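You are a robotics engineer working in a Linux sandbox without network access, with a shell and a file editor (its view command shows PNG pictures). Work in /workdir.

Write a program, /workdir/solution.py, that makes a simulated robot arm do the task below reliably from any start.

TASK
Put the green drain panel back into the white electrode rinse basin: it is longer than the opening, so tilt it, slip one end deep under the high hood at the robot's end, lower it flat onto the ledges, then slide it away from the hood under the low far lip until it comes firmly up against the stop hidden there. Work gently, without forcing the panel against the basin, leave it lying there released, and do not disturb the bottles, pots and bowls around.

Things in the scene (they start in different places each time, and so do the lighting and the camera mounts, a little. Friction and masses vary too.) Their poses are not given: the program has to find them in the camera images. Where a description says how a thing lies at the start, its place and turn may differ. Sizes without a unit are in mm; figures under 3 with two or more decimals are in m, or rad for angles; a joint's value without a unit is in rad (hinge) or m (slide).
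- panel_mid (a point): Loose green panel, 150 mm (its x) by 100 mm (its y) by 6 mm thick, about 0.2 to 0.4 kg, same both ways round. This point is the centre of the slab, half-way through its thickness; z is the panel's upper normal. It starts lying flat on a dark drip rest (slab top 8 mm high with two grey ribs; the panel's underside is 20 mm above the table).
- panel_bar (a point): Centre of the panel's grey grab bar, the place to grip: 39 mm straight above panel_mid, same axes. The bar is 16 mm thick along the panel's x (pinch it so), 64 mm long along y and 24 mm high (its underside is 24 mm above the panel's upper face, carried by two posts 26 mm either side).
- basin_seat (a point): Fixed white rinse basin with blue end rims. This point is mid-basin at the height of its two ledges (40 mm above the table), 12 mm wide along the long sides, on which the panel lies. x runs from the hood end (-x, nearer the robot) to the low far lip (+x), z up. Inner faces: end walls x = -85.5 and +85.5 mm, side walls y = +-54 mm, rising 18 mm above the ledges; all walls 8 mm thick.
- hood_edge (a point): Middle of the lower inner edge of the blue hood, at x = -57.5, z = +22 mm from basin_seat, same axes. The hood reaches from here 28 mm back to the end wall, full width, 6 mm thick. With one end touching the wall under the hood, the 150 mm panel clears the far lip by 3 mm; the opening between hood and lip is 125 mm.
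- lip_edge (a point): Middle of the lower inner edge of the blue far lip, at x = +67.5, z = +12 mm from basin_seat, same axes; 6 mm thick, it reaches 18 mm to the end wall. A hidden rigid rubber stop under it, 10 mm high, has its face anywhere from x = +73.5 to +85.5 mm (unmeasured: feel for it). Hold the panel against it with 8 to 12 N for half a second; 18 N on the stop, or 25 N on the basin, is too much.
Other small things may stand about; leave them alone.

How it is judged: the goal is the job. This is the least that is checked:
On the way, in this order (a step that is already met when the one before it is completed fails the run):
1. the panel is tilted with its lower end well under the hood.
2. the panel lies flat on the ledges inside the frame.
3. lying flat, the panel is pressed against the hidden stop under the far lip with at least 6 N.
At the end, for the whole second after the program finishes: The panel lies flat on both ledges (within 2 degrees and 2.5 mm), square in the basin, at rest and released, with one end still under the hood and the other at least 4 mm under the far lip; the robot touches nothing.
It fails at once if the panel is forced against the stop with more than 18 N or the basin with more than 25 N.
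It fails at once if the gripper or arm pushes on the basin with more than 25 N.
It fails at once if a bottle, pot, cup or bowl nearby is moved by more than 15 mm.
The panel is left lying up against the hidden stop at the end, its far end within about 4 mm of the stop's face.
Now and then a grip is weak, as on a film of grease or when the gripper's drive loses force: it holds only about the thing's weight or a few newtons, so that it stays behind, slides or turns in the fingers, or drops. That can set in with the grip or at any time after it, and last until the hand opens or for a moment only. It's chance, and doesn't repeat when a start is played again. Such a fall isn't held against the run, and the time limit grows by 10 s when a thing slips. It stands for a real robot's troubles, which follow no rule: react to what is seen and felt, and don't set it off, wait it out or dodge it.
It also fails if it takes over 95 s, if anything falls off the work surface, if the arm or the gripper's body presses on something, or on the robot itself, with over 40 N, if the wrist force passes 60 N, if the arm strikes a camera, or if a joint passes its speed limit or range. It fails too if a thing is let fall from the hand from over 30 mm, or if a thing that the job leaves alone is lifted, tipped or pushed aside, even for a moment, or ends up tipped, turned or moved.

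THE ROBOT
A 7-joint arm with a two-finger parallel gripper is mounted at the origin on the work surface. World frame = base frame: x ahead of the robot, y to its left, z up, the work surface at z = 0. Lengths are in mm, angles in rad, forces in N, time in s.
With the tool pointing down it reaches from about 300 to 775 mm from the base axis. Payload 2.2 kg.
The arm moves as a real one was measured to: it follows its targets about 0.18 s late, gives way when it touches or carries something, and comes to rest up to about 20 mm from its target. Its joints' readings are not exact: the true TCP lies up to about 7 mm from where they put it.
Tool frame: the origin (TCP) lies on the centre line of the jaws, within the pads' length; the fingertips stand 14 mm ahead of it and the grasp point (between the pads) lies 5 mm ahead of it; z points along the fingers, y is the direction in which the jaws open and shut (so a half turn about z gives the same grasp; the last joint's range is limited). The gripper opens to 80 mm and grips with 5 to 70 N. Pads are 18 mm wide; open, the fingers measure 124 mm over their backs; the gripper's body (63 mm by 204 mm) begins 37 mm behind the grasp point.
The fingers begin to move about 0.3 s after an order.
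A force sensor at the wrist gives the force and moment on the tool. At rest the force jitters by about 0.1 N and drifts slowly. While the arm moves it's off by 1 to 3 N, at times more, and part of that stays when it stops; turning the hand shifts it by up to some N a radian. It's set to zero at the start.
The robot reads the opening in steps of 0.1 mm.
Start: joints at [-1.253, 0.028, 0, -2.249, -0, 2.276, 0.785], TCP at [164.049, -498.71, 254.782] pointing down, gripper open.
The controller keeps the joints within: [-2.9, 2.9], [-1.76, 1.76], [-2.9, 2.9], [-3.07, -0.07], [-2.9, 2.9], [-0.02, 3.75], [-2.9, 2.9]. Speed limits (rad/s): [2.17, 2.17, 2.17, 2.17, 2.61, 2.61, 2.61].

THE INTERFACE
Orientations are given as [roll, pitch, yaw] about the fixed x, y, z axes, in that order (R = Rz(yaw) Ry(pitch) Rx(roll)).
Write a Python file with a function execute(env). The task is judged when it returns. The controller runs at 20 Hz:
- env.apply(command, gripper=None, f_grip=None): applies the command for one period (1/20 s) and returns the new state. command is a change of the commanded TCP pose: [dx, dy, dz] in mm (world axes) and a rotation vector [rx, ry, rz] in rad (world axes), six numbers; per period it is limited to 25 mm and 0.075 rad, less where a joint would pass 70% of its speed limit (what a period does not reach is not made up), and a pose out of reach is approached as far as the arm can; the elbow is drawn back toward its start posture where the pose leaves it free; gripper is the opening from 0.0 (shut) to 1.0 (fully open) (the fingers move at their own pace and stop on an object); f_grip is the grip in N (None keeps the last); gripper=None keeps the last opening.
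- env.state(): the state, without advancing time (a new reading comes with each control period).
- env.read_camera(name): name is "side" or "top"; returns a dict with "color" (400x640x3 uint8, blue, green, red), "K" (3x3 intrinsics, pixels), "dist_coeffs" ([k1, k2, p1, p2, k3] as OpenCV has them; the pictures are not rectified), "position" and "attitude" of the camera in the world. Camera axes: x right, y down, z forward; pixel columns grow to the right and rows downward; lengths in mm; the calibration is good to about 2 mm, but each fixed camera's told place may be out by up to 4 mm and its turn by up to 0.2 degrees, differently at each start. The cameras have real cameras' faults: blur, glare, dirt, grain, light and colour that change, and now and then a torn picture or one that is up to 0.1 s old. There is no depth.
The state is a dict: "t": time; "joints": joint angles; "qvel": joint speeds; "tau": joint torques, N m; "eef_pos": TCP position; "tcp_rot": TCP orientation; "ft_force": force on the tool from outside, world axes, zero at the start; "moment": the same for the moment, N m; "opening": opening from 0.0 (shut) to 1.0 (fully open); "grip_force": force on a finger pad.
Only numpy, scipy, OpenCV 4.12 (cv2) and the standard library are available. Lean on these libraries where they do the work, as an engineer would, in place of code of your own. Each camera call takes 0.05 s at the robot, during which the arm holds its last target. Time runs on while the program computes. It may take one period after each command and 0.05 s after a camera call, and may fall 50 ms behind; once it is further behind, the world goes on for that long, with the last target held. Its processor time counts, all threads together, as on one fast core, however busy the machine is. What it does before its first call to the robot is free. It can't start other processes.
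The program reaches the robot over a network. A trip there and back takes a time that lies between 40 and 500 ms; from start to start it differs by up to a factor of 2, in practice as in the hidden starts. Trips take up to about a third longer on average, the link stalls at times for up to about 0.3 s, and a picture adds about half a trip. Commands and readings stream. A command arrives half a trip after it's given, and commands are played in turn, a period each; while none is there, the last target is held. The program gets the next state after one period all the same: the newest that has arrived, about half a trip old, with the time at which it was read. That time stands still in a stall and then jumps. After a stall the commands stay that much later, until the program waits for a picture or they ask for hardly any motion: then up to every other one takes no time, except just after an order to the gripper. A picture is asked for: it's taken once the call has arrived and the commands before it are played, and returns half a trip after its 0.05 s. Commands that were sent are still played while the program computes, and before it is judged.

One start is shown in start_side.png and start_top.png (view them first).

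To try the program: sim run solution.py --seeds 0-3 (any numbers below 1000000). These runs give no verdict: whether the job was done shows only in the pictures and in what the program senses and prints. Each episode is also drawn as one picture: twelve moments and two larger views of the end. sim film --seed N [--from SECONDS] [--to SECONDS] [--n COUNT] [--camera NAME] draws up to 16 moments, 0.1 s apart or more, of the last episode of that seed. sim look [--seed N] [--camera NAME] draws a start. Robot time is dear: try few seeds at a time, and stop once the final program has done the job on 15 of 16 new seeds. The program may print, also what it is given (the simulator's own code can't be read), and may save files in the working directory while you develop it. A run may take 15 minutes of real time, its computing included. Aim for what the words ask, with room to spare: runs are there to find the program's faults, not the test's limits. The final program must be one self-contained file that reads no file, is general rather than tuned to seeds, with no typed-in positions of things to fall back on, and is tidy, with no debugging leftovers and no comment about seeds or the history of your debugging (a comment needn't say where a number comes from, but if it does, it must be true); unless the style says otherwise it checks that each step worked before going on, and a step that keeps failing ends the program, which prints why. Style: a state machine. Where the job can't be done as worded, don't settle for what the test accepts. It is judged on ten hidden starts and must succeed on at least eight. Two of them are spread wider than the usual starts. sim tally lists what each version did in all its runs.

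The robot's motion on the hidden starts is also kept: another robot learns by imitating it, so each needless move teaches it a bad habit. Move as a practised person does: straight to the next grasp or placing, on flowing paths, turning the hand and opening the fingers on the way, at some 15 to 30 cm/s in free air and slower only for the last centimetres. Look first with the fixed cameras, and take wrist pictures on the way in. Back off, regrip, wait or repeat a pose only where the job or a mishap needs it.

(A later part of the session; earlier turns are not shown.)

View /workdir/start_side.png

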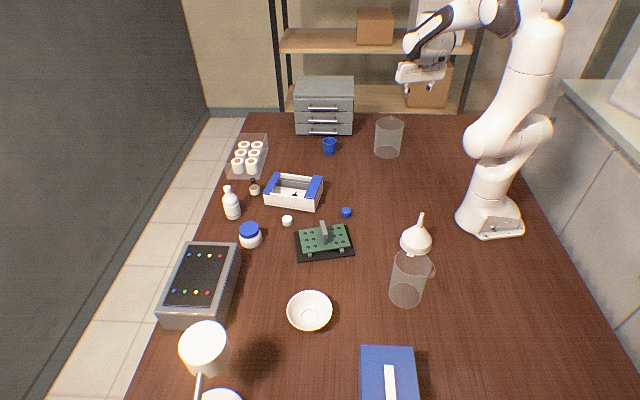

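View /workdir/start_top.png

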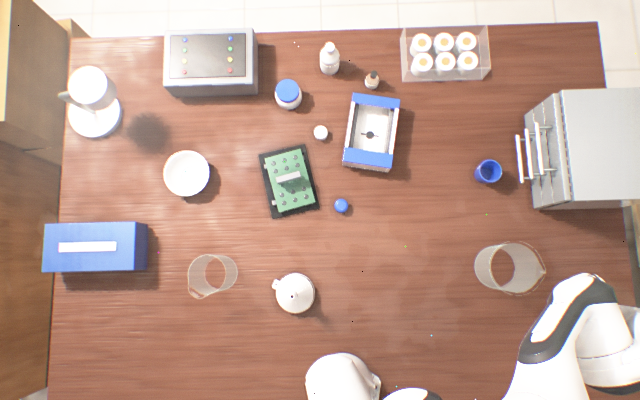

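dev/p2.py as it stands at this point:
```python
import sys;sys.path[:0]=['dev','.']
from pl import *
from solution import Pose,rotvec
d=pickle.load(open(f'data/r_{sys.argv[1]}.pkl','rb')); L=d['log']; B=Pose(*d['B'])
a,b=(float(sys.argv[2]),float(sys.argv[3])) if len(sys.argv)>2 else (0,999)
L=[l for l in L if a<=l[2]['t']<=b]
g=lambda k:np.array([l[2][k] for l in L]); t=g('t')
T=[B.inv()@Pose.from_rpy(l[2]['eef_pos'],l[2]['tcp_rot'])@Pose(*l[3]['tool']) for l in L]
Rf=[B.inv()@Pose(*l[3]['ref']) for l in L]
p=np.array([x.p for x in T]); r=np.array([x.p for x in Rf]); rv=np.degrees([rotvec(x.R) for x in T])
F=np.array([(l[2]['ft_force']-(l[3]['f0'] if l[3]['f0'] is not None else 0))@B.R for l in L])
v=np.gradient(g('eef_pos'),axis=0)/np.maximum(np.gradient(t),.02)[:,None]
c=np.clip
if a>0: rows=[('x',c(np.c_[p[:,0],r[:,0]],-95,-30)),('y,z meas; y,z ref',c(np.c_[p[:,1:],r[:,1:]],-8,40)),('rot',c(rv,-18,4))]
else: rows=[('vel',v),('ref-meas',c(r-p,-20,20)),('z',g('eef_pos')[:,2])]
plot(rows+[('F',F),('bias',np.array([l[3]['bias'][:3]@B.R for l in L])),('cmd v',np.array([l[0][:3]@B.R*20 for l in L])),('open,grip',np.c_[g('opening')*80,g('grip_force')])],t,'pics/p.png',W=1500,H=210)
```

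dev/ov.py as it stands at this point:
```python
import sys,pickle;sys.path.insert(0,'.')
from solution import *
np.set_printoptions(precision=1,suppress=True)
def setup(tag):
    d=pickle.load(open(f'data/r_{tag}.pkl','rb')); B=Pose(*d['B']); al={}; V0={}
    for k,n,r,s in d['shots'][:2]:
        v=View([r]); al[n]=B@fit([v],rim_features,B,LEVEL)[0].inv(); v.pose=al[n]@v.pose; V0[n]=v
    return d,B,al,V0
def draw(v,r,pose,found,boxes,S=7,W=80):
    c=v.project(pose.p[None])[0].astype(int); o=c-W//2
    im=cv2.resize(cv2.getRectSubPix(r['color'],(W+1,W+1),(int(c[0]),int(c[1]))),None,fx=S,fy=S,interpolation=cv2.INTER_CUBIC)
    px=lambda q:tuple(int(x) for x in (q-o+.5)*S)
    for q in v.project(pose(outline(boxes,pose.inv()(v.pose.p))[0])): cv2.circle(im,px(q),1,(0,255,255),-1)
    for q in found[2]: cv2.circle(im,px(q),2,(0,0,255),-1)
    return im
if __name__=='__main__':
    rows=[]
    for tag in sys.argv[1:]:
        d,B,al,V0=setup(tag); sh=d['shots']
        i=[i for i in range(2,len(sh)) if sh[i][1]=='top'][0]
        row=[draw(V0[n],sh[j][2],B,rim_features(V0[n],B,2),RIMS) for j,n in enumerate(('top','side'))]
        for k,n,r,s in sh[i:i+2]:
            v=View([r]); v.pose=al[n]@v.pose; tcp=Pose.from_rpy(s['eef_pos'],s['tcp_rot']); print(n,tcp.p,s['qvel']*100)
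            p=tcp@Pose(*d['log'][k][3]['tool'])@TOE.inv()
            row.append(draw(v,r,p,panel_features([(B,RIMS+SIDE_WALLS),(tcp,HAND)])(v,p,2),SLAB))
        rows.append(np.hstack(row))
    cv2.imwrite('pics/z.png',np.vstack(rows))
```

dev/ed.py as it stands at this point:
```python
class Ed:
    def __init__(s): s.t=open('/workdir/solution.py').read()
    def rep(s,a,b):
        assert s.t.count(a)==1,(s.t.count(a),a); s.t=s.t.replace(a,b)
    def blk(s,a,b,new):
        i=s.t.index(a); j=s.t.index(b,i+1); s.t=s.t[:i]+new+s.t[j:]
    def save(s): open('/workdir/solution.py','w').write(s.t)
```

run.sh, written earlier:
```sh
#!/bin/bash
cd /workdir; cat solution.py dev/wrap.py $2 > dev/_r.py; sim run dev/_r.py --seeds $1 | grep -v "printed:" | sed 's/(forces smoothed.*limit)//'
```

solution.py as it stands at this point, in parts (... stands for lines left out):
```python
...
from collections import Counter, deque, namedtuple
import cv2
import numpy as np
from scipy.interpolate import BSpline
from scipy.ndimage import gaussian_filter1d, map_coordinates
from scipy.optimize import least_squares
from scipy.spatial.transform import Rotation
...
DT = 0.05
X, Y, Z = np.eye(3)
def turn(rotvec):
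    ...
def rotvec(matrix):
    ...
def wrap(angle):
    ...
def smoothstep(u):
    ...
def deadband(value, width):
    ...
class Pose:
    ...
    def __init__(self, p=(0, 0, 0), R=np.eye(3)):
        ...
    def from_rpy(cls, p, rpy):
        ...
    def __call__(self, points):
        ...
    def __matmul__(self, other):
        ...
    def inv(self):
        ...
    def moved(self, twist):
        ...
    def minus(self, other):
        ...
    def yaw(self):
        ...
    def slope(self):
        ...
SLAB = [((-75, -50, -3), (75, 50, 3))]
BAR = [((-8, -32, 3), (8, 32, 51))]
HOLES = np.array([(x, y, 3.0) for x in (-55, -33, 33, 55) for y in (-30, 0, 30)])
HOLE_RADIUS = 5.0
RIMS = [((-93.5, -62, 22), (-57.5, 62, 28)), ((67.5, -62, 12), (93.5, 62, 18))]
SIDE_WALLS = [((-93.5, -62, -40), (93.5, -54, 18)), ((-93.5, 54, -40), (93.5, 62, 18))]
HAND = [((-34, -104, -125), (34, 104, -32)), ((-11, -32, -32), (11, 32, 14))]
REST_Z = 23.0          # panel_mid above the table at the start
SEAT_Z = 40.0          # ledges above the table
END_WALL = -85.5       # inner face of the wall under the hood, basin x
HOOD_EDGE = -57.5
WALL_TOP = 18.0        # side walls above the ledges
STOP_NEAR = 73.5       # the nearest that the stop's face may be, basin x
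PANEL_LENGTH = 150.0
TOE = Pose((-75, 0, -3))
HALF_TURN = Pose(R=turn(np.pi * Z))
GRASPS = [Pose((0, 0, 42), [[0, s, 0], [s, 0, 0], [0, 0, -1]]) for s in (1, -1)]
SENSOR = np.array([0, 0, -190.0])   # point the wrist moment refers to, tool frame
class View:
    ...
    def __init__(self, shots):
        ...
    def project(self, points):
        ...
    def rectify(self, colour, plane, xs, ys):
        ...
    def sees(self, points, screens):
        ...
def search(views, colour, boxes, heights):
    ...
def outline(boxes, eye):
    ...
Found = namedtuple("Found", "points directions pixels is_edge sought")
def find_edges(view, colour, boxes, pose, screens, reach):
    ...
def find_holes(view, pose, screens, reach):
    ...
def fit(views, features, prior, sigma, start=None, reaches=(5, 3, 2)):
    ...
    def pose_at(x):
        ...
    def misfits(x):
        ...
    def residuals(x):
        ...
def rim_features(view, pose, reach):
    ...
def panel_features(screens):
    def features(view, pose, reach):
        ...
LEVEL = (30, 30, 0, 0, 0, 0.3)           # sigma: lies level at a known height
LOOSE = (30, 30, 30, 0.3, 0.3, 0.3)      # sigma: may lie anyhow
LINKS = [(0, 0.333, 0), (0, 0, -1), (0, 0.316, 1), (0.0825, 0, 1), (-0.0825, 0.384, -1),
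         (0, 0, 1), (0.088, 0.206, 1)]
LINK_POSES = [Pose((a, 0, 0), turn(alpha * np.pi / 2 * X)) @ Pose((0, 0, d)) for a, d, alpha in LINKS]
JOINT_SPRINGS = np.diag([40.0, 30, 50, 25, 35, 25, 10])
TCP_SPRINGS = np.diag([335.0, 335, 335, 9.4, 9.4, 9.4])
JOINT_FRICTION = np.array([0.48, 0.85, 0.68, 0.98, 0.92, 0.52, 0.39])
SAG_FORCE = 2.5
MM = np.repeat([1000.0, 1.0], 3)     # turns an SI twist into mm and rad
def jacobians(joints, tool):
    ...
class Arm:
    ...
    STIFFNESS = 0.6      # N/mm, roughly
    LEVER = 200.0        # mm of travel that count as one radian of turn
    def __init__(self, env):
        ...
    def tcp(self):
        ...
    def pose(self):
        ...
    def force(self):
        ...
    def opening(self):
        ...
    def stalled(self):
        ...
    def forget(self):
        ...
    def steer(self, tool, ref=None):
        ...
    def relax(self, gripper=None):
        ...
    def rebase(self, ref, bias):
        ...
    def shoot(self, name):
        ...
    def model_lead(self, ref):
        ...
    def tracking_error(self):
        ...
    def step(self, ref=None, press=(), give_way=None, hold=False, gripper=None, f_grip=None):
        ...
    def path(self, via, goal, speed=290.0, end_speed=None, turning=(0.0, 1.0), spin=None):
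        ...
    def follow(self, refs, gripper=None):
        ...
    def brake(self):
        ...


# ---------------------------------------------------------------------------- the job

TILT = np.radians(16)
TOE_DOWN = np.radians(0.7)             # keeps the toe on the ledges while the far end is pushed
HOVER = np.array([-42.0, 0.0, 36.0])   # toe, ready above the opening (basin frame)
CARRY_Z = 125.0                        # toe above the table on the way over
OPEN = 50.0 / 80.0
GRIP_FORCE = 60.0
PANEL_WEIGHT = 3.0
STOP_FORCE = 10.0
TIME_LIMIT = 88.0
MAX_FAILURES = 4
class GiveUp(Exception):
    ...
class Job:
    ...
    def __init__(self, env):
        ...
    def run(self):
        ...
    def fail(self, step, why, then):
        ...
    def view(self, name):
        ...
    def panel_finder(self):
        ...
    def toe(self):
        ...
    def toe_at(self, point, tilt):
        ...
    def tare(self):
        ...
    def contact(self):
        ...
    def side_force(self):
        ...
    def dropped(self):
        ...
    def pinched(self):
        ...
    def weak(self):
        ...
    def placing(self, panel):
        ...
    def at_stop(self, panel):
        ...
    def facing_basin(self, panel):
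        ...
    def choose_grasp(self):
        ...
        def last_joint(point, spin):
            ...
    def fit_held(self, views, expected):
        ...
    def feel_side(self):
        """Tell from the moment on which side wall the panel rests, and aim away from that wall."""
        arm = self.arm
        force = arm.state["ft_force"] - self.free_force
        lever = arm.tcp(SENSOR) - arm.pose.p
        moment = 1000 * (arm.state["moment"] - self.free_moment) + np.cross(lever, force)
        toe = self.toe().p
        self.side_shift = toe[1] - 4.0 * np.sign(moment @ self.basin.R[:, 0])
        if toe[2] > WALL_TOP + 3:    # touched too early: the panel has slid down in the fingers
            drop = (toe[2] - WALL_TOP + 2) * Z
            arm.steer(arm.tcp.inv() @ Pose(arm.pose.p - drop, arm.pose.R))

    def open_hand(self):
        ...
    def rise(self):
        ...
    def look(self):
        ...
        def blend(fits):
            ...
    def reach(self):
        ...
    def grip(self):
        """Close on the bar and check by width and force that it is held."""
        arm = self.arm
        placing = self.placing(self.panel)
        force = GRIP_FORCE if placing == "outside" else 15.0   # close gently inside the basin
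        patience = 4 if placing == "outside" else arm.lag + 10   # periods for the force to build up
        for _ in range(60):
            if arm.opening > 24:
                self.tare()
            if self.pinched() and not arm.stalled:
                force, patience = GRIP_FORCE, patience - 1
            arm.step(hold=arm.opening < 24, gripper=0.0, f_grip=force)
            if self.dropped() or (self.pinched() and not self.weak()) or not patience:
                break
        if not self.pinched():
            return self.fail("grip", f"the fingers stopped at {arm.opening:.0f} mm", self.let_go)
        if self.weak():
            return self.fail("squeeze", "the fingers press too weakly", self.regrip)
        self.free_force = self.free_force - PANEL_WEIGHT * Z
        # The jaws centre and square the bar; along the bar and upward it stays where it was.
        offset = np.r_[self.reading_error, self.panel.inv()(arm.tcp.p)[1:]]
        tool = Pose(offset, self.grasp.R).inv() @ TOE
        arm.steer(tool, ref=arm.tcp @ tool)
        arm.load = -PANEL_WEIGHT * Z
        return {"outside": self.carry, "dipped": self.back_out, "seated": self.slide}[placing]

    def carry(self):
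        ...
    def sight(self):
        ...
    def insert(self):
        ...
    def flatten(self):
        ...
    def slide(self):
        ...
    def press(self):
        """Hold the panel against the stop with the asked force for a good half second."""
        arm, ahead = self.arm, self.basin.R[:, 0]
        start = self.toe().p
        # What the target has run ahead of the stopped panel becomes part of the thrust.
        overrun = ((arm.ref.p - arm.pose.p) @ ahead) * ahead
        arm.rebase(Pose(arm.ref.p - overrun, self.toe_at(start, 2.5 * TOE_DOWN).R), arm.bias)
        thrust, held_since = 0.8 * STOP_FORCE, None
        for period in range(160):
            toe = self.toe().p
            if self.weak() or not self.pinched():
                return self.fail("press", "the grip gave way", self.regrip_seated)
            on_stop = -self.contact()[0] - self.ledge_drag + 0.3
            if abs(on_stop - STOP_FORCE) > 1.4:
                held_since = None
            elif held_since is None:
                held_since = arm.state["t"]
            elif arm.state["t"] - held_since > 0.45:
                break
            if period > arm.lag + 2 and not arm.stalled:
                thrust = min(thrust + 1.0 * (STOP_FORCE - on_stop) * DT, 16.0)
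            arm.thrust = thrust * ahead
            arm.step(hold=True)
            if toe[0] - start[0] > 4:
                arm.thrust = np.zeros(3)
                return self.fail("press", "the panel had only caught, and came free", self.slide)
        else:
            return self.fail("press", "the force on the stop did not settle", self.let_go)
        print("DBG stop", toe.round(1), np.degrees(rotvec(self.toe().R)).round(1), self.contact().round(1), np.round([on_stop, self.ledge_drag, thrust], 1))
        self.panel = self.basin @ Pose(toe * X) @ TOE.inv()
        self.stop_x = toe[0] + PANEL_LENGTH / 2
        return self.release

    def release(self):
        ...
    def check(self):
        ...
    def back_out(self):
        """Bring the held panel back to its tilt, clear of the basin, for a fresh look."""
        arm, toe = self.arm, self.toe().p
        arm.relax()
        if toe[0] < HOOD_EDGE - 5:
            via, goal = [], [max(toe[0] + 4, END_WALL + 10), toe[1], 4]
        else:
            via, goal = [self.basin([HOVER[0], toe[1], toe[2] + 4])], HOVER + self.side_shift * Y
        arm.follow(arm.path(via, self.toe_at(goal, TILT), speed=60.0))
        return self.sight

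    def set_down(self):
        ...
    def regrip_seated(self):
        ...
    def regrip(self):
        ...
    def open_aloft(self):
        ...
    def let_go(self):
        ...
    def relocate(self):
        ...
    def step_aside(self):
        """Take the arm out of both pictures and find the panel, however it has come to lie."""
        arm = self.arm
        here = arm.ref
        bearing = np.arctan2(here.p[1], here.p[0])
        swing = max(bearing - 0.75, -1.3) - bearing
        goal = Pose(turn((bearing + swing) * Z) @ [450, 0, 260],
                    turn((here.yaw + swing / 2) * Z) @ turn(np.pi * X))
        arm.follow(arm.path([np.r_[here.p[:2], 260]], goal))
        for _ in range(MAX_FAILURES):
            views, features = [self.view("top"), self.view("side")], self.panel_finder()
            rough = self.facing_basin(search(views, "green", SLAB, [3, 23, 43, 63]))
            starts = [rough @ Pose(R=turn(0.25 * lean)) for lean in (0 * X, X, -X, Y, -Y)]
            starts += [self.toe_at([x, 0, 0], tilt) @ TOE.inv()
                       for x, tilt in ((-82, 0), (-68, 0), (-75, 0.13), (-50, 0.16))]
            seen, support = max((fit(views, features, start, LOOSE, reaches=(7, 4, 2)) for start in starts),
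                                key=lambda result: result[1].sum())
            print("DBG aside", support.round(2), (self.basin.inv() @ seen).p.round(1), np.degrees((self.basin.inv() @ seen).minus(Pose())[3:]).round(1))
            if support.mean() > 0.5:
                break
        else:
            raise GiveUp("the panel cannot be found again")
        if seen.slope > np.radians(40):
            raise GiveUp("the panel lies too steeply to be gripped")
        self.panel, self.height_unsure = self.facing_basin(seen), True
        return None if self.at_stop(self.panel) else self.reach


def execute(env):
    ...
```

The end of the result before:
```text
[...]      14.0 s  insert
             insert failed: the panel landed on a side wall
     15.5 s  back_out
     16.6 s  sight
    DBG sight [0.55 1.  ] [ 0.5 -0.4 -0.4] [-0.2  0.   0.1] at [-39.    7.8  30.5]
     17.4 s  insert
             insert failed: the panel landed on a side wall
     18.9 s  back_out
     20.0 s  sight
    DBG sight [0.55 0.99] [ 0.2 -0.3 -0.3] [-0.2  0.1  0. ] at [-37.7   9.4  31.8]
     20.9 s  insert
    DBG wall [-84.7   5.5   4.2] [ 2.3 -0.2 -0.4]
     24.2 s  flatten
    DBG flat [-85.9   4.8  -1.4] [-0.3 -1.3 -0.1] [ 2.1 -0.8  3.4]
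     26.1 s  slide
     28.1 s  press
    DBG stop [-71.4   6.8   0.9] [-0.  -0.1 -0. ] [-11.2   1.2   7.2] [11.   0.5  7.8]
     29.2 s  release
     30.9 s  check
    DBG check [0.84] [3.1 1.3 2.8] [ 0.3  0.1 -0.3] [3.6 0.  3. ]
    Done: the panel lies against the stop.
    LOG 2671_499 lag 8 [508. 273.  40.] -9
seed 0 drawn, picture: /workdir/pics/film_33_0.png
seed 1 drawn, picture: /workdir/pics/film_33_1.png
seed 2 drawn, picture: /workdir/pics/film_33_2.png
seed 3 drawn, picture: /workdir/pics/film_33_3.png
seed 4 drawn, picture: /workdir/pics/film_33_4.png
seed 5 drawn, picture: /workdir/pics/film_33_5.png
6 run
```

```bash
cd /workdir; python3 dev/p2.py 2678_554 30 39; cp data/r_2582_374.pkl data/r_D1.pkl; cp data/r_2678_554.pkl data/r_D2.pkl; cp data/r_2732_276.pkl data/r_D0.pkl; cat > dev/z3.py <<'E'
import sys;sys.path.insert(0,'dev')
from ov import *
d,B,al,V0=setup(sys.argv[1]); T=[]
for k,n,r,s in d['shots'][-2:]:
    u,v=V0[n].project(B.p[None])[0].astype(int)
    T.append(cv2.resize(cv2.getRectSubPix(r['color'],(100,100),(int(u),int(v))),None,fx=8,fy=8,interpolation=cv2.INTER_CUBIC))
cv2.imwrite('pics/z.png',np.hstack(T))
E
python3 dev/z3.py D1
```

View /workdir/pics/z.png

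View /workdir/pics/p.png

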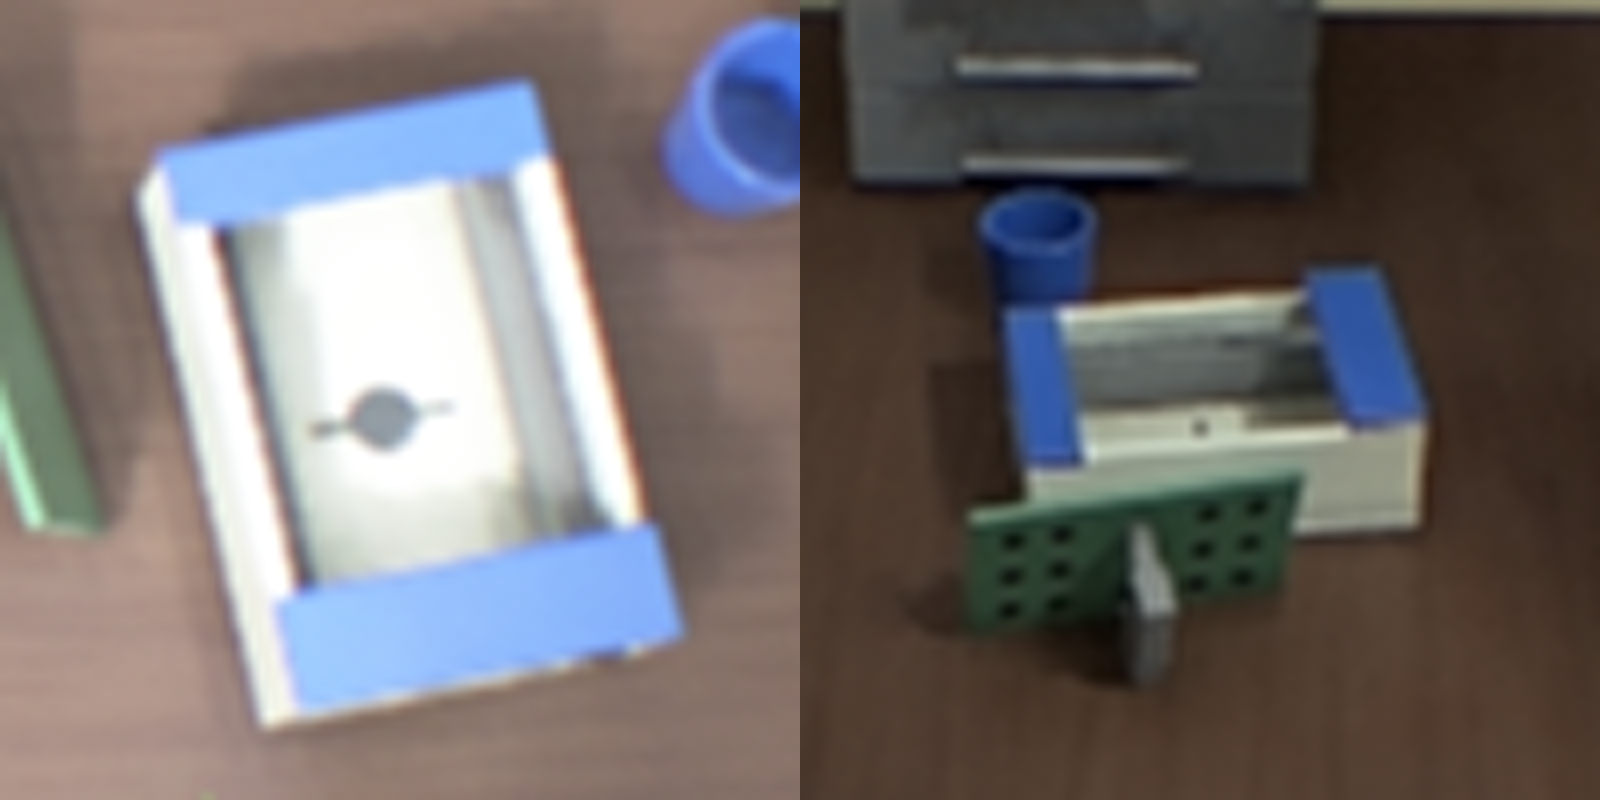

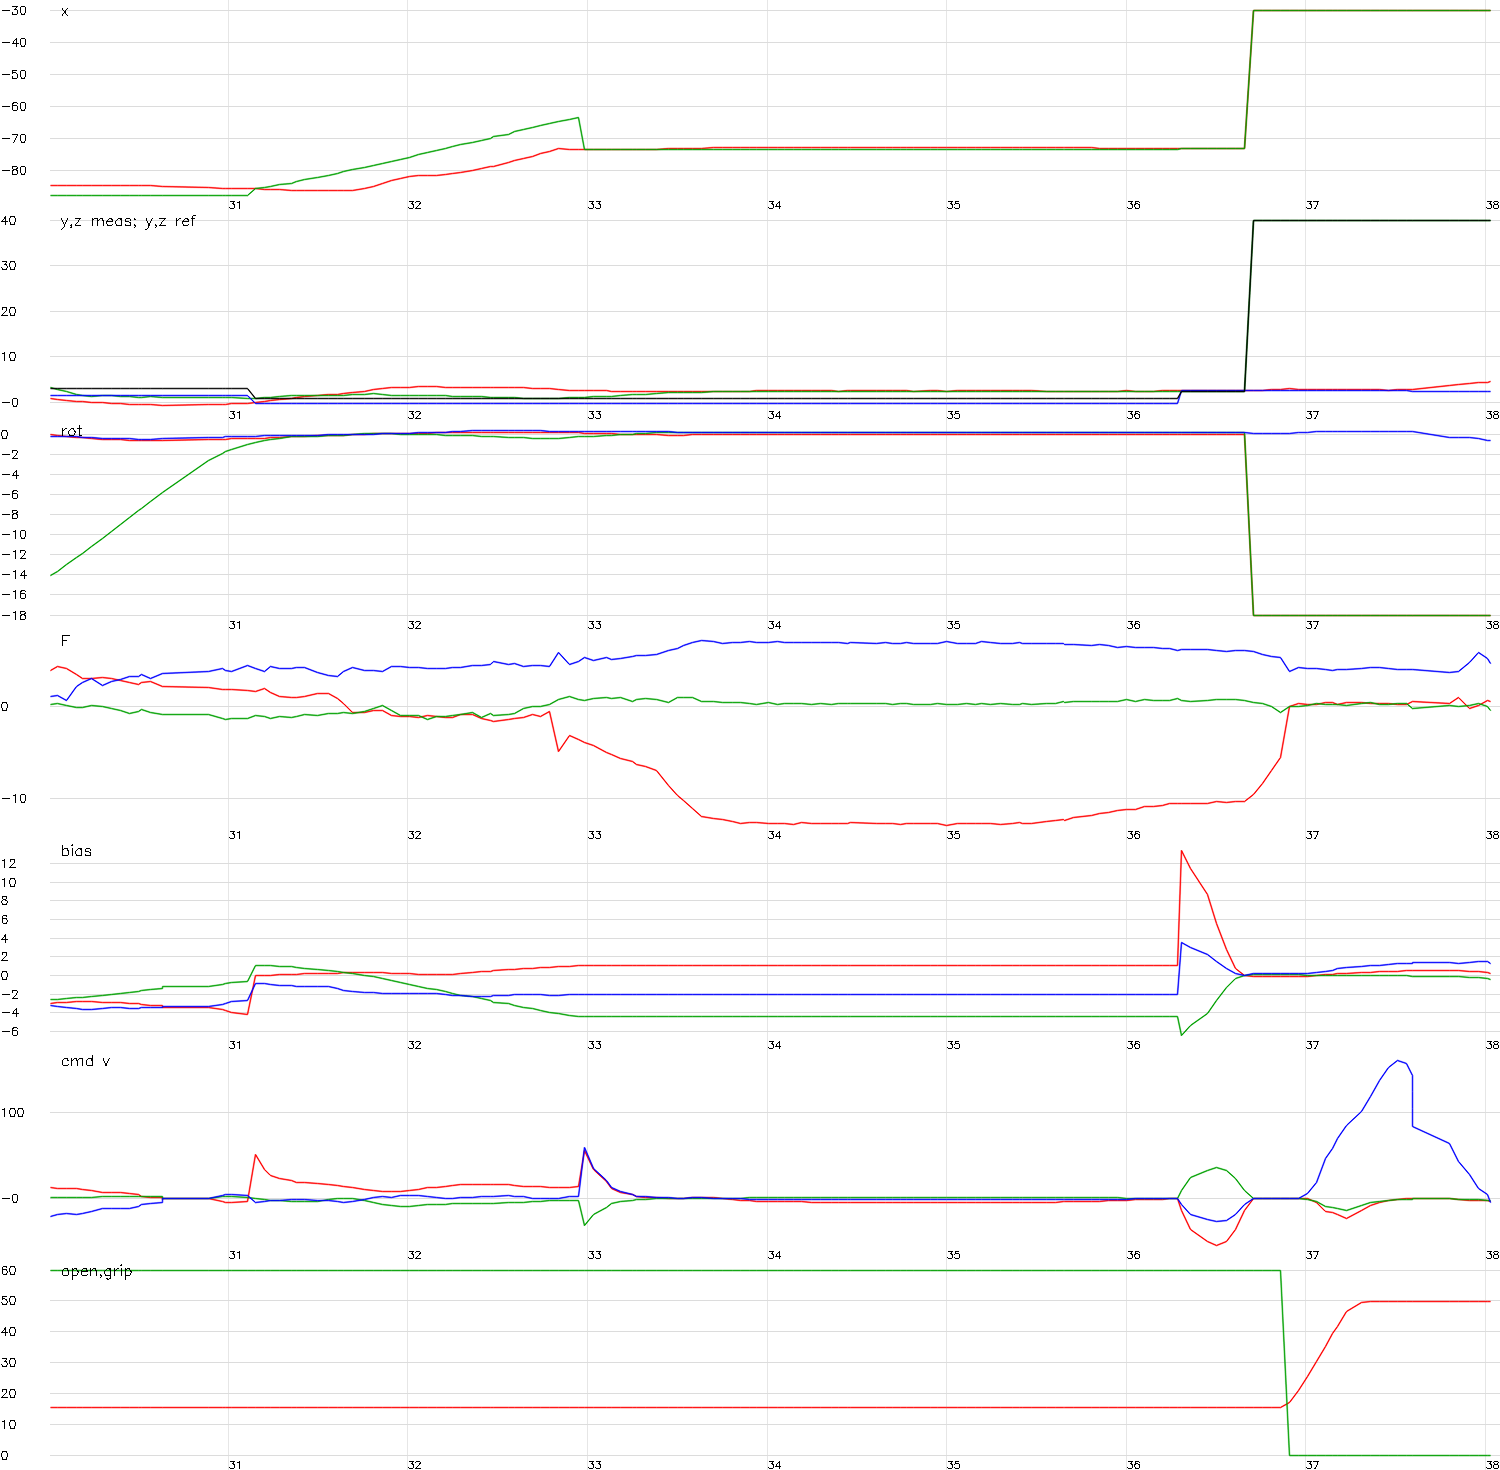

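```bash
cd /workdir; python3 - <<'E'
import sys,re;sys.path.insert(0,'dev')
from ed import Ed
e=Ed()
e.rep("        thrust, held_since = 0.8 * STOP_FORCE, None","        thrust, held_since = STOP_FORCE - 3.3, None   # the lead for joint friction gives the rest")
e.rep("abs(on_stop - STOP_FORCE) > 1.4","abs(on_stop - STOP_FORCE) > 1.5")
e.rep("CARRY_Z = 125.0","CARRY_Z = 115.0")
e.rep("toe[1] - 4.0 * np.sign","toe[1] - 5.5 * np.sign")
e.rep("        arm.load = -PANEL_WEIGHT * Z\n","        arm.load, self.side_shift = -PANEL_WEIGHT * Z, 0.0\n")
e.rep("        arm.relax()\n        if toe[0]","        arm.relax()\n        if self.dropped():\n            return self.let_go\n        if toe[0]")
e.rep('raise GiveUp("the panel cannot be found again")','raise GiveUp("the panel is not seen lying face up anywhere within reach")')
e.save()
E
dev/run.sh 100-103
```

```text
seed 100: ran (20.97 s, 0.37 s of it while the program computed)
  peaks : {'wrist_N': 11.26, 'joint_speed': 0.36}
      0.0 s  look
      0.7 s  reach
      4.3 s  grip
      5.4 s  carry
      7.8 s  sight
    DBG sight [0.62 1.  ] [-5.9 -1.3 -0. ] [-0.3  0.  -0.2] at [-43.7  -2.9  35.4]
      9.0 s  insert
    DBG wall [-84.2  -0.6   4.4] [ 1.9 -0.1  0.1]
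     12.4 s  flatten
    DBG flat [-85.4  -1.5   0.3] [-0.3 -1.4 -0.1] [ 2.1 -0.6  2.5]
     14.4 s  slide
     16.1 s  press
    DBG stop [-73.3   2.1   2. ] [ 0.4  0.2 -0.4] [-9.9  0.9  6.3] [9.4 0.9 7.3]
     17.3 s  release
     19.0 s  check
    DBG check [0.76] [1.8 1.1 2.8] [ 0.2 -0.5 -0.1] [ 1.7 -0.   3. ]
    Done: the panel lies against the stop.
    LOG 2842_168 lag 10 [514. 239.  40.] 16
seed 101: ran (23.54 s, 0.35 s of it while the program computed)
  peaks : {'wrist_N': 11.2, 'joint_speed': 0.34}
      0.0 s  look
      0.9 s  reach
      5.4 s  grip
      6.5 s  carry
      8.8 s  sight
    DBG sight [0.68 0.8 ] [-4.9 -1.2  0. ] [-0.4 -0.  -0.3] at [-44.3   0.6  37.3]
     10.2 s  insert
    DBG wall [-84.5  -0.4   4.1] [ 2.5  0.1 -0.9]
     14.0 s  flatten
    DBG flat [-86.8   0.4  -0.5] [ 0.5 -1.2 -0.2] [0.8 0.3 4.2]
     16.1 s  slide
     18.5 s  press
    DBG stop [-66.5  -0.4   0.7] [-0.   0.  -0.3] [-11.4  -1.4   5.2] [10.6  1.1  6.6]
     19.7 s  release
     21.6 s  check
    DBG check [0.77] [ 9.2 -1.   3.1] [-0.2 -0.3  0.1] [ 8.5 -0.   3. ]
    Done: the panel lies against the stop.
    LOG 2732_306 lag 12 [ 500. -101.   40.] 3
seed 102: ran (24.66 s, 0.84 s of it while the program computed)
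  peaks : {'wrist_N': 12.08, 'joint_speed': 0.51}
      0.0 s  look
      2.9 s  reach
      7.2 s  grip
      8.3 s  carry
     11.2 s  sight
    DBG sight [0.53 0.99] [-1.5  0.9 -0.4] [-0.1  0.1 -0. ] at [-33.9  -4.3  36.2]
     12.5 s  insert
    DBG wall [-83.7   0.    4.5] [2.  0.1 0.1]
     15.9 s  flatten
    DBG flat [-84.9  -0.4  -1.3] [-0.3 -1.2 -0.1] [ 1.7 -0.8  3.6]
     18.0 s  slide
     19.8 s  press
    DBG stop [-70.6   1.    1.1] [-0.1  0.1  0. ] [-10.7   0.9   7.8] [10.3  0.8  6.7]
     20.8 s  release
     22.7 s  check
    DBG check [0.77] [4.9 2.6 2.9] [-0.1 -0.4 -0.1] [4.4 0.  3. ]
    Done: the panel lies against the stop.
    LOG 2663_196 lag 10 [475. 217.  40.] -7
seed 103: ran (25.54 s, 1.24 s of it while the program computed)
  peaks : {'wrist_N': 10.74, 'joint_speed': 0.5}
      0.0 s  look
      0.8 s  reach
      4.5 s  grip
      5.6 s  carry
      7.7 s  sight
    DBG sight [0.61 0.87] [-3.7  6.  -0.3] [0.8 0.  0.2] at [-37.   -3.8  36.1]
      9.0 s  insert
    DBG wall [-83.3   0.4   4.1] [2.1 0.2 0.1]
     12.8 s  flatten
    DBG flat [-84.4  -0.2   3.7] [ 0.4 -1.3  0. ] [2.1 0.5 4.6]
     14.8 s  slide
     16.1 s  press
    DBG stop [-75.7  -0.6   5.2] [ 0.1  0.3 -0.7] [-10.2   0.5   5.4] [9.8 0.7 7.1]
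     17.4 s  release
     19.1 s  check
    DBG check [0.33] [-2.6 -5.   3.4] [-0.  -0.4 -0.1] [-0.7  0.   3. ]
             check failed: the panel is not seen lying against the stop
     19.9 s  step_aside
    DBG aside [0.98 0.56] [-2.1 -3.4  5.1] [ 0.5 -0.2 -0.4]
    Done: the panel lies against the stop.
    LOG 2784_285 lag 10 [556. -99.  40.] 12
seed 100 drawn, picture: /workdir/pics/film_37_100.png
seed 101 drawn, picture: /workdir/pics/film_37_101.png
seed 102 drawn, picture: /workdir/pics/film_37_102.png
seed 103 drawn, picture: /workdir/pics/film_37_103.png
4 run
```

```bash
cd /workdir; python3 dev/ov.py 2784_285 2663_196; cp pics/z.png pics/z1.png; cat > dev/z4.py <<'E'
import sys;sys.path.insert(0,'dev')
from ov import *
T=[]
for tag in sys.argv[1:]:
    d,B,al,V0=setup(tag); sh=d['shots']
    i=[i for i in range(1,len(sh)) if sh[i][1]=='side' and sh[i-1][1]=='side'][-1]
    k,n,r,s=sh[i]; v=View([r]); v.pose=al[n]@v.pose; tcp=Pose.from_rpy(s['eef_pos'],s['tcp_rot'])
    ft=panel_features([(B,RIMS+SIDE_WALLS),(tcp,HAND)])
    p,su=fit([v],ft,B@Pose((2,0,3)),(6,6,1.5,.02,.05,.03)); f=ft(v,p,2); print(tag,su,B.inv()(p.p),f.sought,f.is_edge.sum(),len(f.is_edge))
    T.append(draw(v,r,p,f,SLAB))
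while len(T)%3: T.append(T[0]*0)
cv2.imwrite('pics/z.png',np.vstack([np.hstack(T[i:i+3]) for i in range(0,len(T),3)]))
E
python3 dev/z4.py 2784_285 2663_196 2732_306 2842_168 D2 D0
```

View /workdir/pics/z1.png

View /workdir/pics/z.png

```text
top [579.5 -95.4 135.6] [-0.2 -0.2 -0.1  0.7  2.4  0.  -0.7]
side [579.8 -95.5 135.8] [-0.  -0.  -0.  -0.2 -0.1 -0.  -0.1]
top [ 163.9 -498.3  252.5] [ 0.2 -0.1  0.   0.  -0.1 -0.  -0. ]
side [ 163.9 -498.3  252.5] [ 0.1  0.1 -0.   0.2  0.   0.   0. ]
2784_285 [0.3] [-2.4 -4.9  3.4] 36 0.0 12
2663_196 [0.8] [4.8 2.5 2.9] 43 17.0 33
2732_306 [0.7] [ 8.6 -1.   3.1] 43 16.0 32
2842_168 [0.8] [1.8 1.1 2.8] 55 18.0 42
D2 [0.5] [2.5 3.2 2.8] 44 15.0 27
D0 [0.9] [ 9.5 -1.   3.1] 41 15.0 35
```

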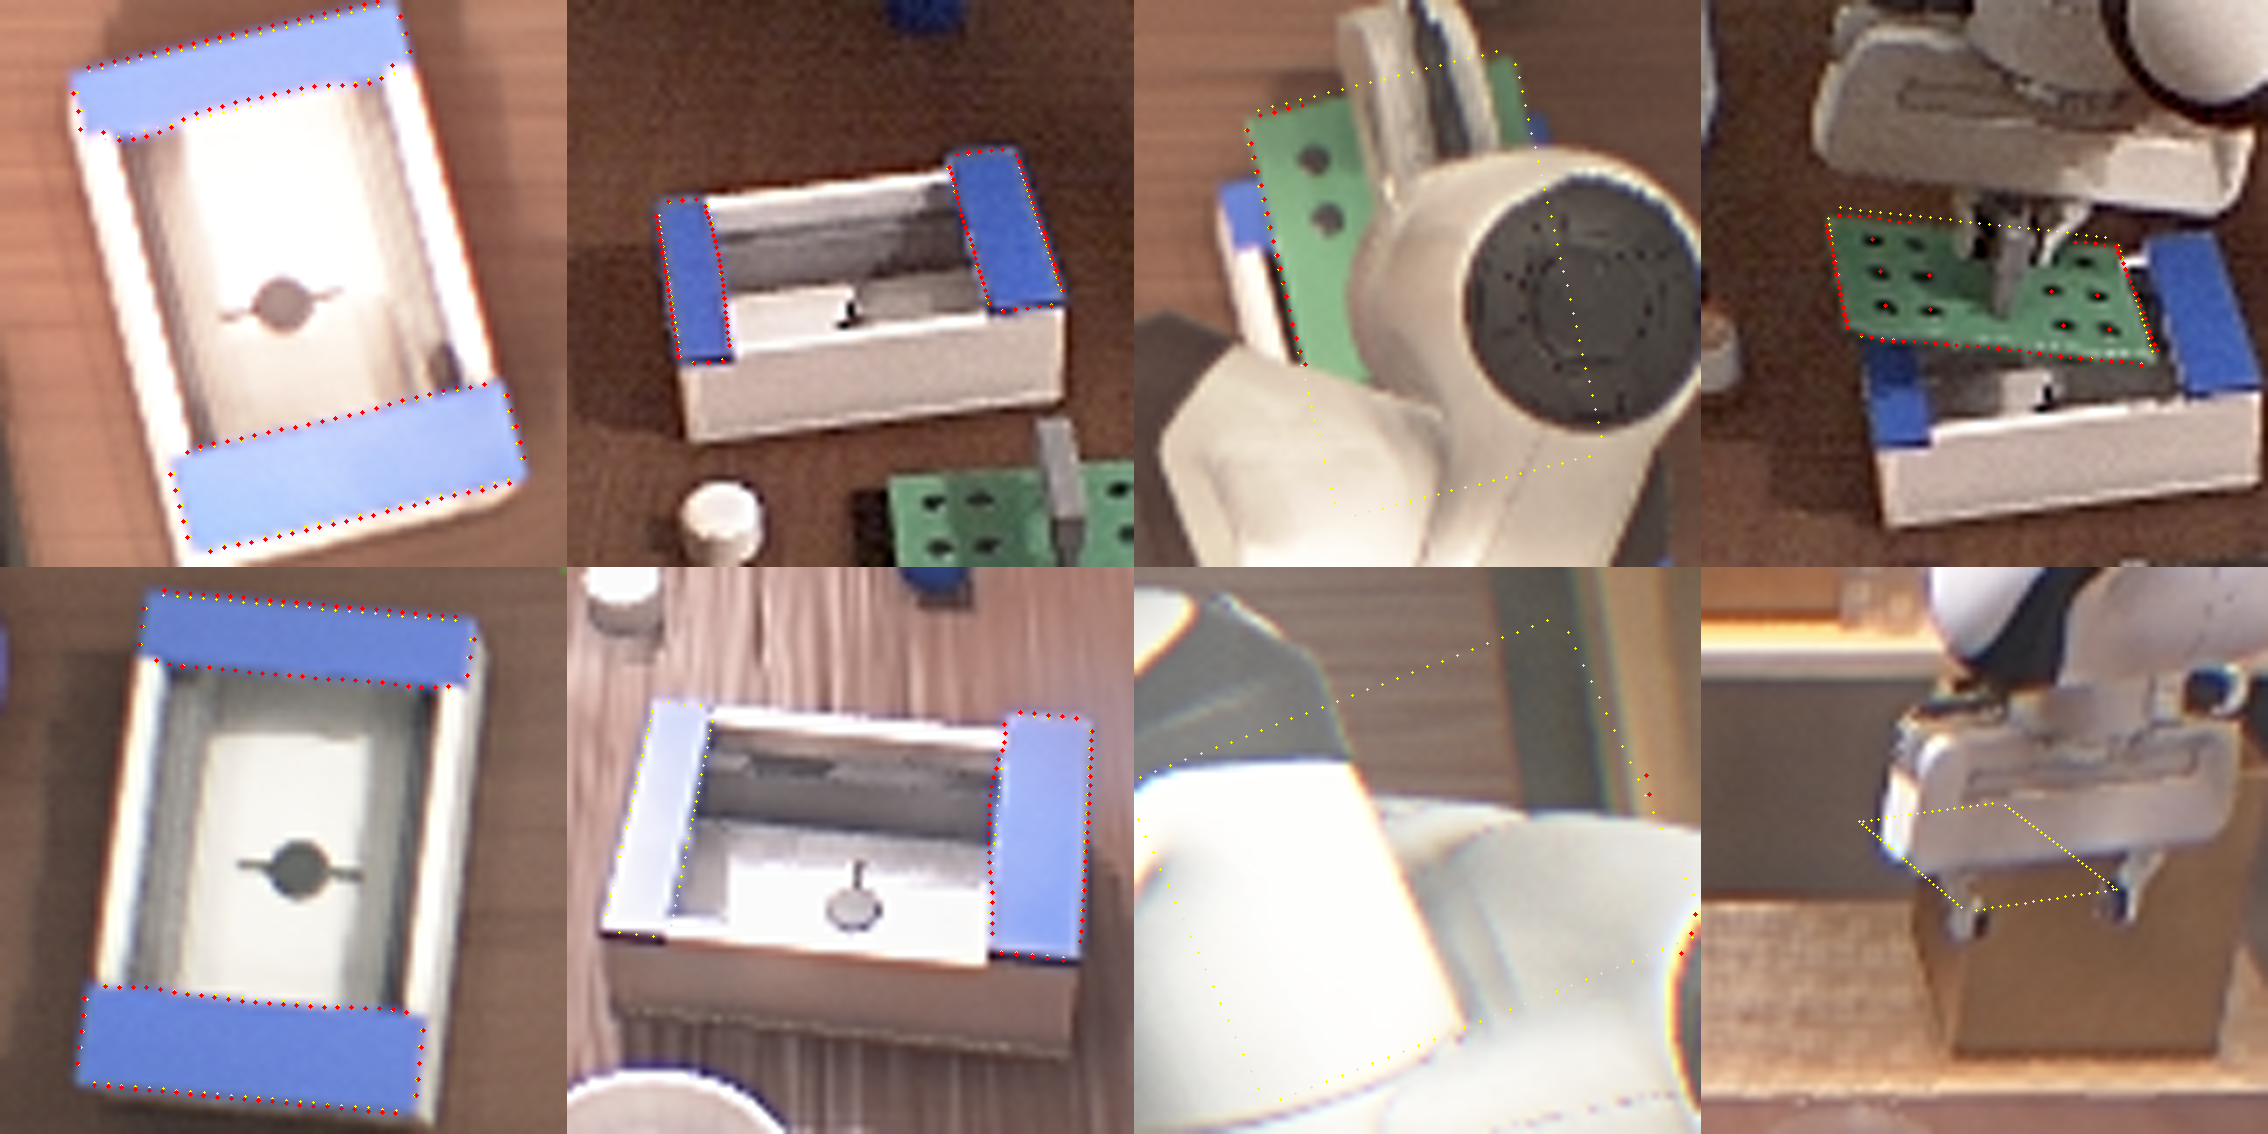

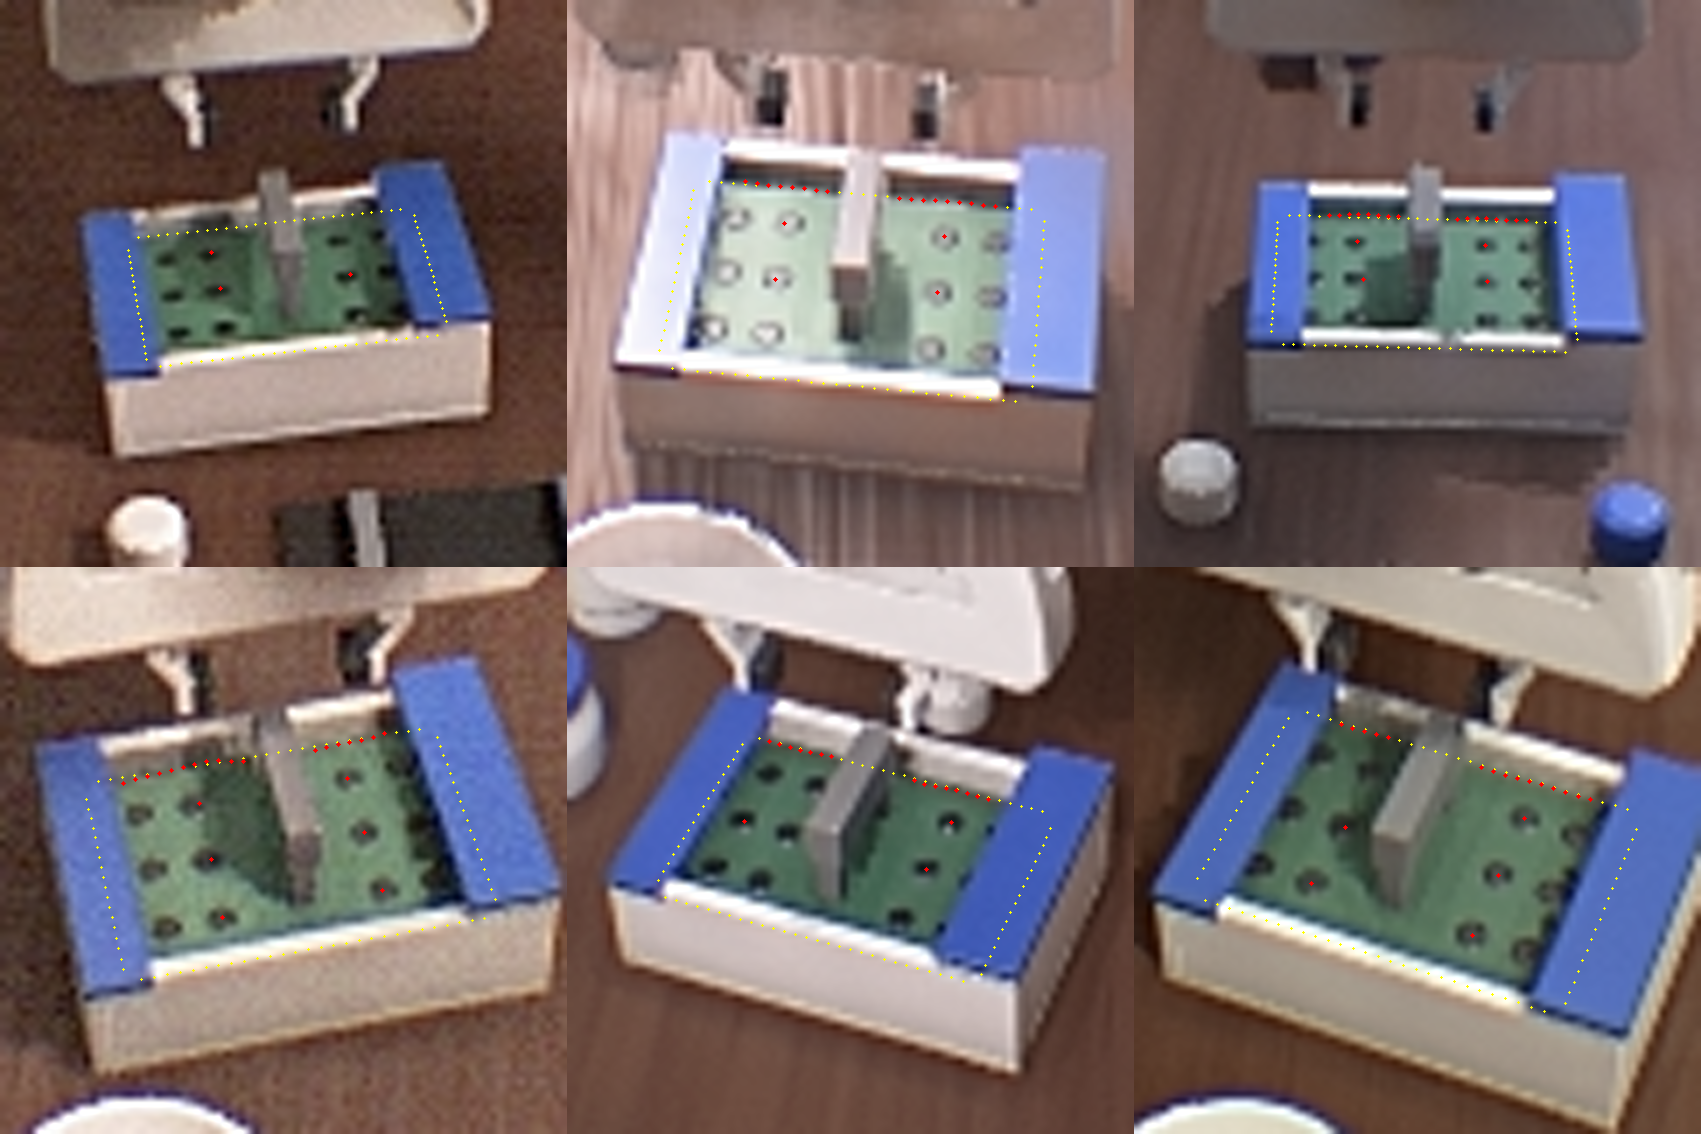

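```bash
cd /workdir; cat > dev/t4.py <<'E'
import sys,glob;sys.path.insert(0,'dev')
from ov import *
for tag in sys.argv[1:]:
    d,B,al,V0=setup(tag); sh=d['shots']; L=d['log']
    g=np.array([l[2]['grip_force'] for l in L]); ig=np.where((g[1:]>30)&(g[:-1]<=30))[0]
    i=[i for i in range(2,len(sh)) if sh[i][1]=='top' and sh[i][0]>0][0]; ig=ig[ig<sh[i][0]][-1]
    for j in (ig,ig+8,ig+12): 
        R=Pose.from_rpy([0,0,0],L[j][2]['tcp_rot']).R; print('  hand lean',np.degrees(R[2,:2]),L[j][2]['eef_pos'][2],end='')
    V=[];T=[]
    for k,n,r,s in sh[i:i+2]:
        v=View([r]); v.pose=al[n]@v.pose; V.append(v); T.append(Pose.from_rpy(s['eef_pos'],s['tcp_rot']))
    tcp=T[1]; exp=tcp@Pose(*L[k-1][3]['tool'])@TOE.inv(); ft=panel_features([(B,RIMS+SIDE_WALLS),(tcp,HAND)])
    c,s2=fit(V,ft,exp,(15,15,20,.3,.05,.02)); print('\n',tag,'loose',(c.p-exp.p)@B.R,np.degrees(rotvec(exp.R.T@c.R)),s2*100,'min grip',g[ig+2:k].min())
    if tag=='2784_285': print(np.array([[l[2]['t'],l[2]['eef_pos'][2],l[2]['ft_force'][2],l[2]['moment'][0]*10,l[2]['opening']*80] for l in L[ig-4:k:2]]))
E
python3 dev/t4.py 2784_285 2663_196 2732_306 2842_168 P2652_300 P2951_234 P2671_499 P2555_291
```

```text
  hand lean [-0.8 -0.1] 60.70332735126401  hand lean [-0.5 -0. ] 60.99353744113357  hand lean [-0.4  0. ] 61.078980894464536
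 2784_285 loose [-4.1  6.  -2.6] [ 4.5 -0.2  0.1] [61.1 96.6] min grip 40.3960919380188
[[  5.4  60.5  -0.4  -0.1  32.8]
 [  5.5  60.6  -0.3   0.   26.1]
 [  5.5  60.7  -0.7   0.   19.5]
 [  5.6  60.8  -1.8  -0.4  15.5]
 [  5.6  60.8  -1.8  -0.4  15.5]
 [  5.9  60.9  -1.3   0.3  15.7]
 [  6.   61.   -1.5  -0.2  15.7]
 [  6.1  61.   -1.7   0.1  15.7]
 [  6.2  61.1  -1.6   0.5  15.7]
 [  6.3  61.4  -2.6   0.1  15.7]
 [  6.4  62.1  -3.1   0.1  15.7]
 [  6.5  63.8  -2.9   0.1  15.7]
 [  6.6  71.4  -3.7   0.3  15.7]
 [  6.7  81.2  -3.5   0.1  15.7]
 [  6.8  95.5  -3.    0.2  15.7]
 [  6.9 112.2  -3.4   0.1  15.7]
 [  7.  134.   -2.1   1.1  15.7]
 [  7.1 148.   -1.1   1.5  15.7]
 [  7.2 164.5  -2.7   0.4  15.7]
 [  7.3 170.2  -2.   -0.4  15.7]
 [  7.4 175.1  -2.4  -1.1  15.7]
 [  7.5 175.9  -2.3  -0.9  15.7]
 [  7.6 175.   -2.   -1.2  15.7]
 [  7.7 172.7  -2.4  -1.5  15.7]
 [  7.8 169.7  -1.5  -1.8  15.7]
 [  7.9 163.8  -1.3  -1.9  15.7]]
  hand lean [-0.   0.6] 62.95097399159777  hand lean [-0.1  0.6] 63.12754186035244  hand lean [-0.2  0.6] 63.221784171026144
 2663_196 loose [-1.1  0.6 -2.2] [ 2.3  1.6 -0.4] [ 52.8 100. ] min grip 59.99273478984833
  hand lean [-0.1 -0.1] 61.576700084967875  hand lean [-0.  -0.1] 61.80112723513703  hand lean [-0.  -0.1] 61.974519829327924
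 2732_306 loose [-4.9 -1.1  0.1] [-1.1 -0.1 -0.3] [67.6 80.3] min grip 59.9717903137207
  hand lean [-0.2 -0.3] 60.23576772057542  hand lean [-0.1 -0.2] 60.409205203671604  hand lean [-0.  -0.3] 61.036720809018284
 2842_168 loose [-6.  -1.7  0.6] [-2.1  0.3 -0.3] [ 61.8 100. ] min grip 59.9968546628952
  hand lean [0.3 0.5] 61.04695869339011  hand lean [0.1 0.5] 61.28224333283334  hand lean [0.  0.4] 61.38351220926482
 P2652_300 loose [-4.6 -5.7 -1.6] [ 2.3  1.6 -0.1] [50.  89.5] min grip 59.99876081943512
  hand lean [0.  0.1] 64.69505144411279  hand lean [0.  0.1] 64.7278667993849  hand lean [0.  0.1] 64.73694873685577
 P2951_234 loose [-5.  -1.5 -4.6] [3.  0.3 0.1] [50.  76.8] min grip 59.93374586105347
  hand lean [0.1 0.4] 60.403046830659996  hand lean [0.  0.1] 60.462572494547274  hand lean [-0.1  0.1] 61.70785615281279
 P2671_499 loose [-5.5 -7.4 -0. ] [-1.1  2.2 -0.8] [ 50.9 100. ] min grip 59.9853390455246
  hand lean [ 0.2 -0. ] 59.47619028914323  hand lean [-0.  0.] 59.62659205607312  hand lean [-0.  0.] 59.94877804147124
 P2555_291 loose [-4.2  1.8  0.3] [ 0.8 -0.8 -0.2] [43.2 72.6] min grip 59.9815034866333
```

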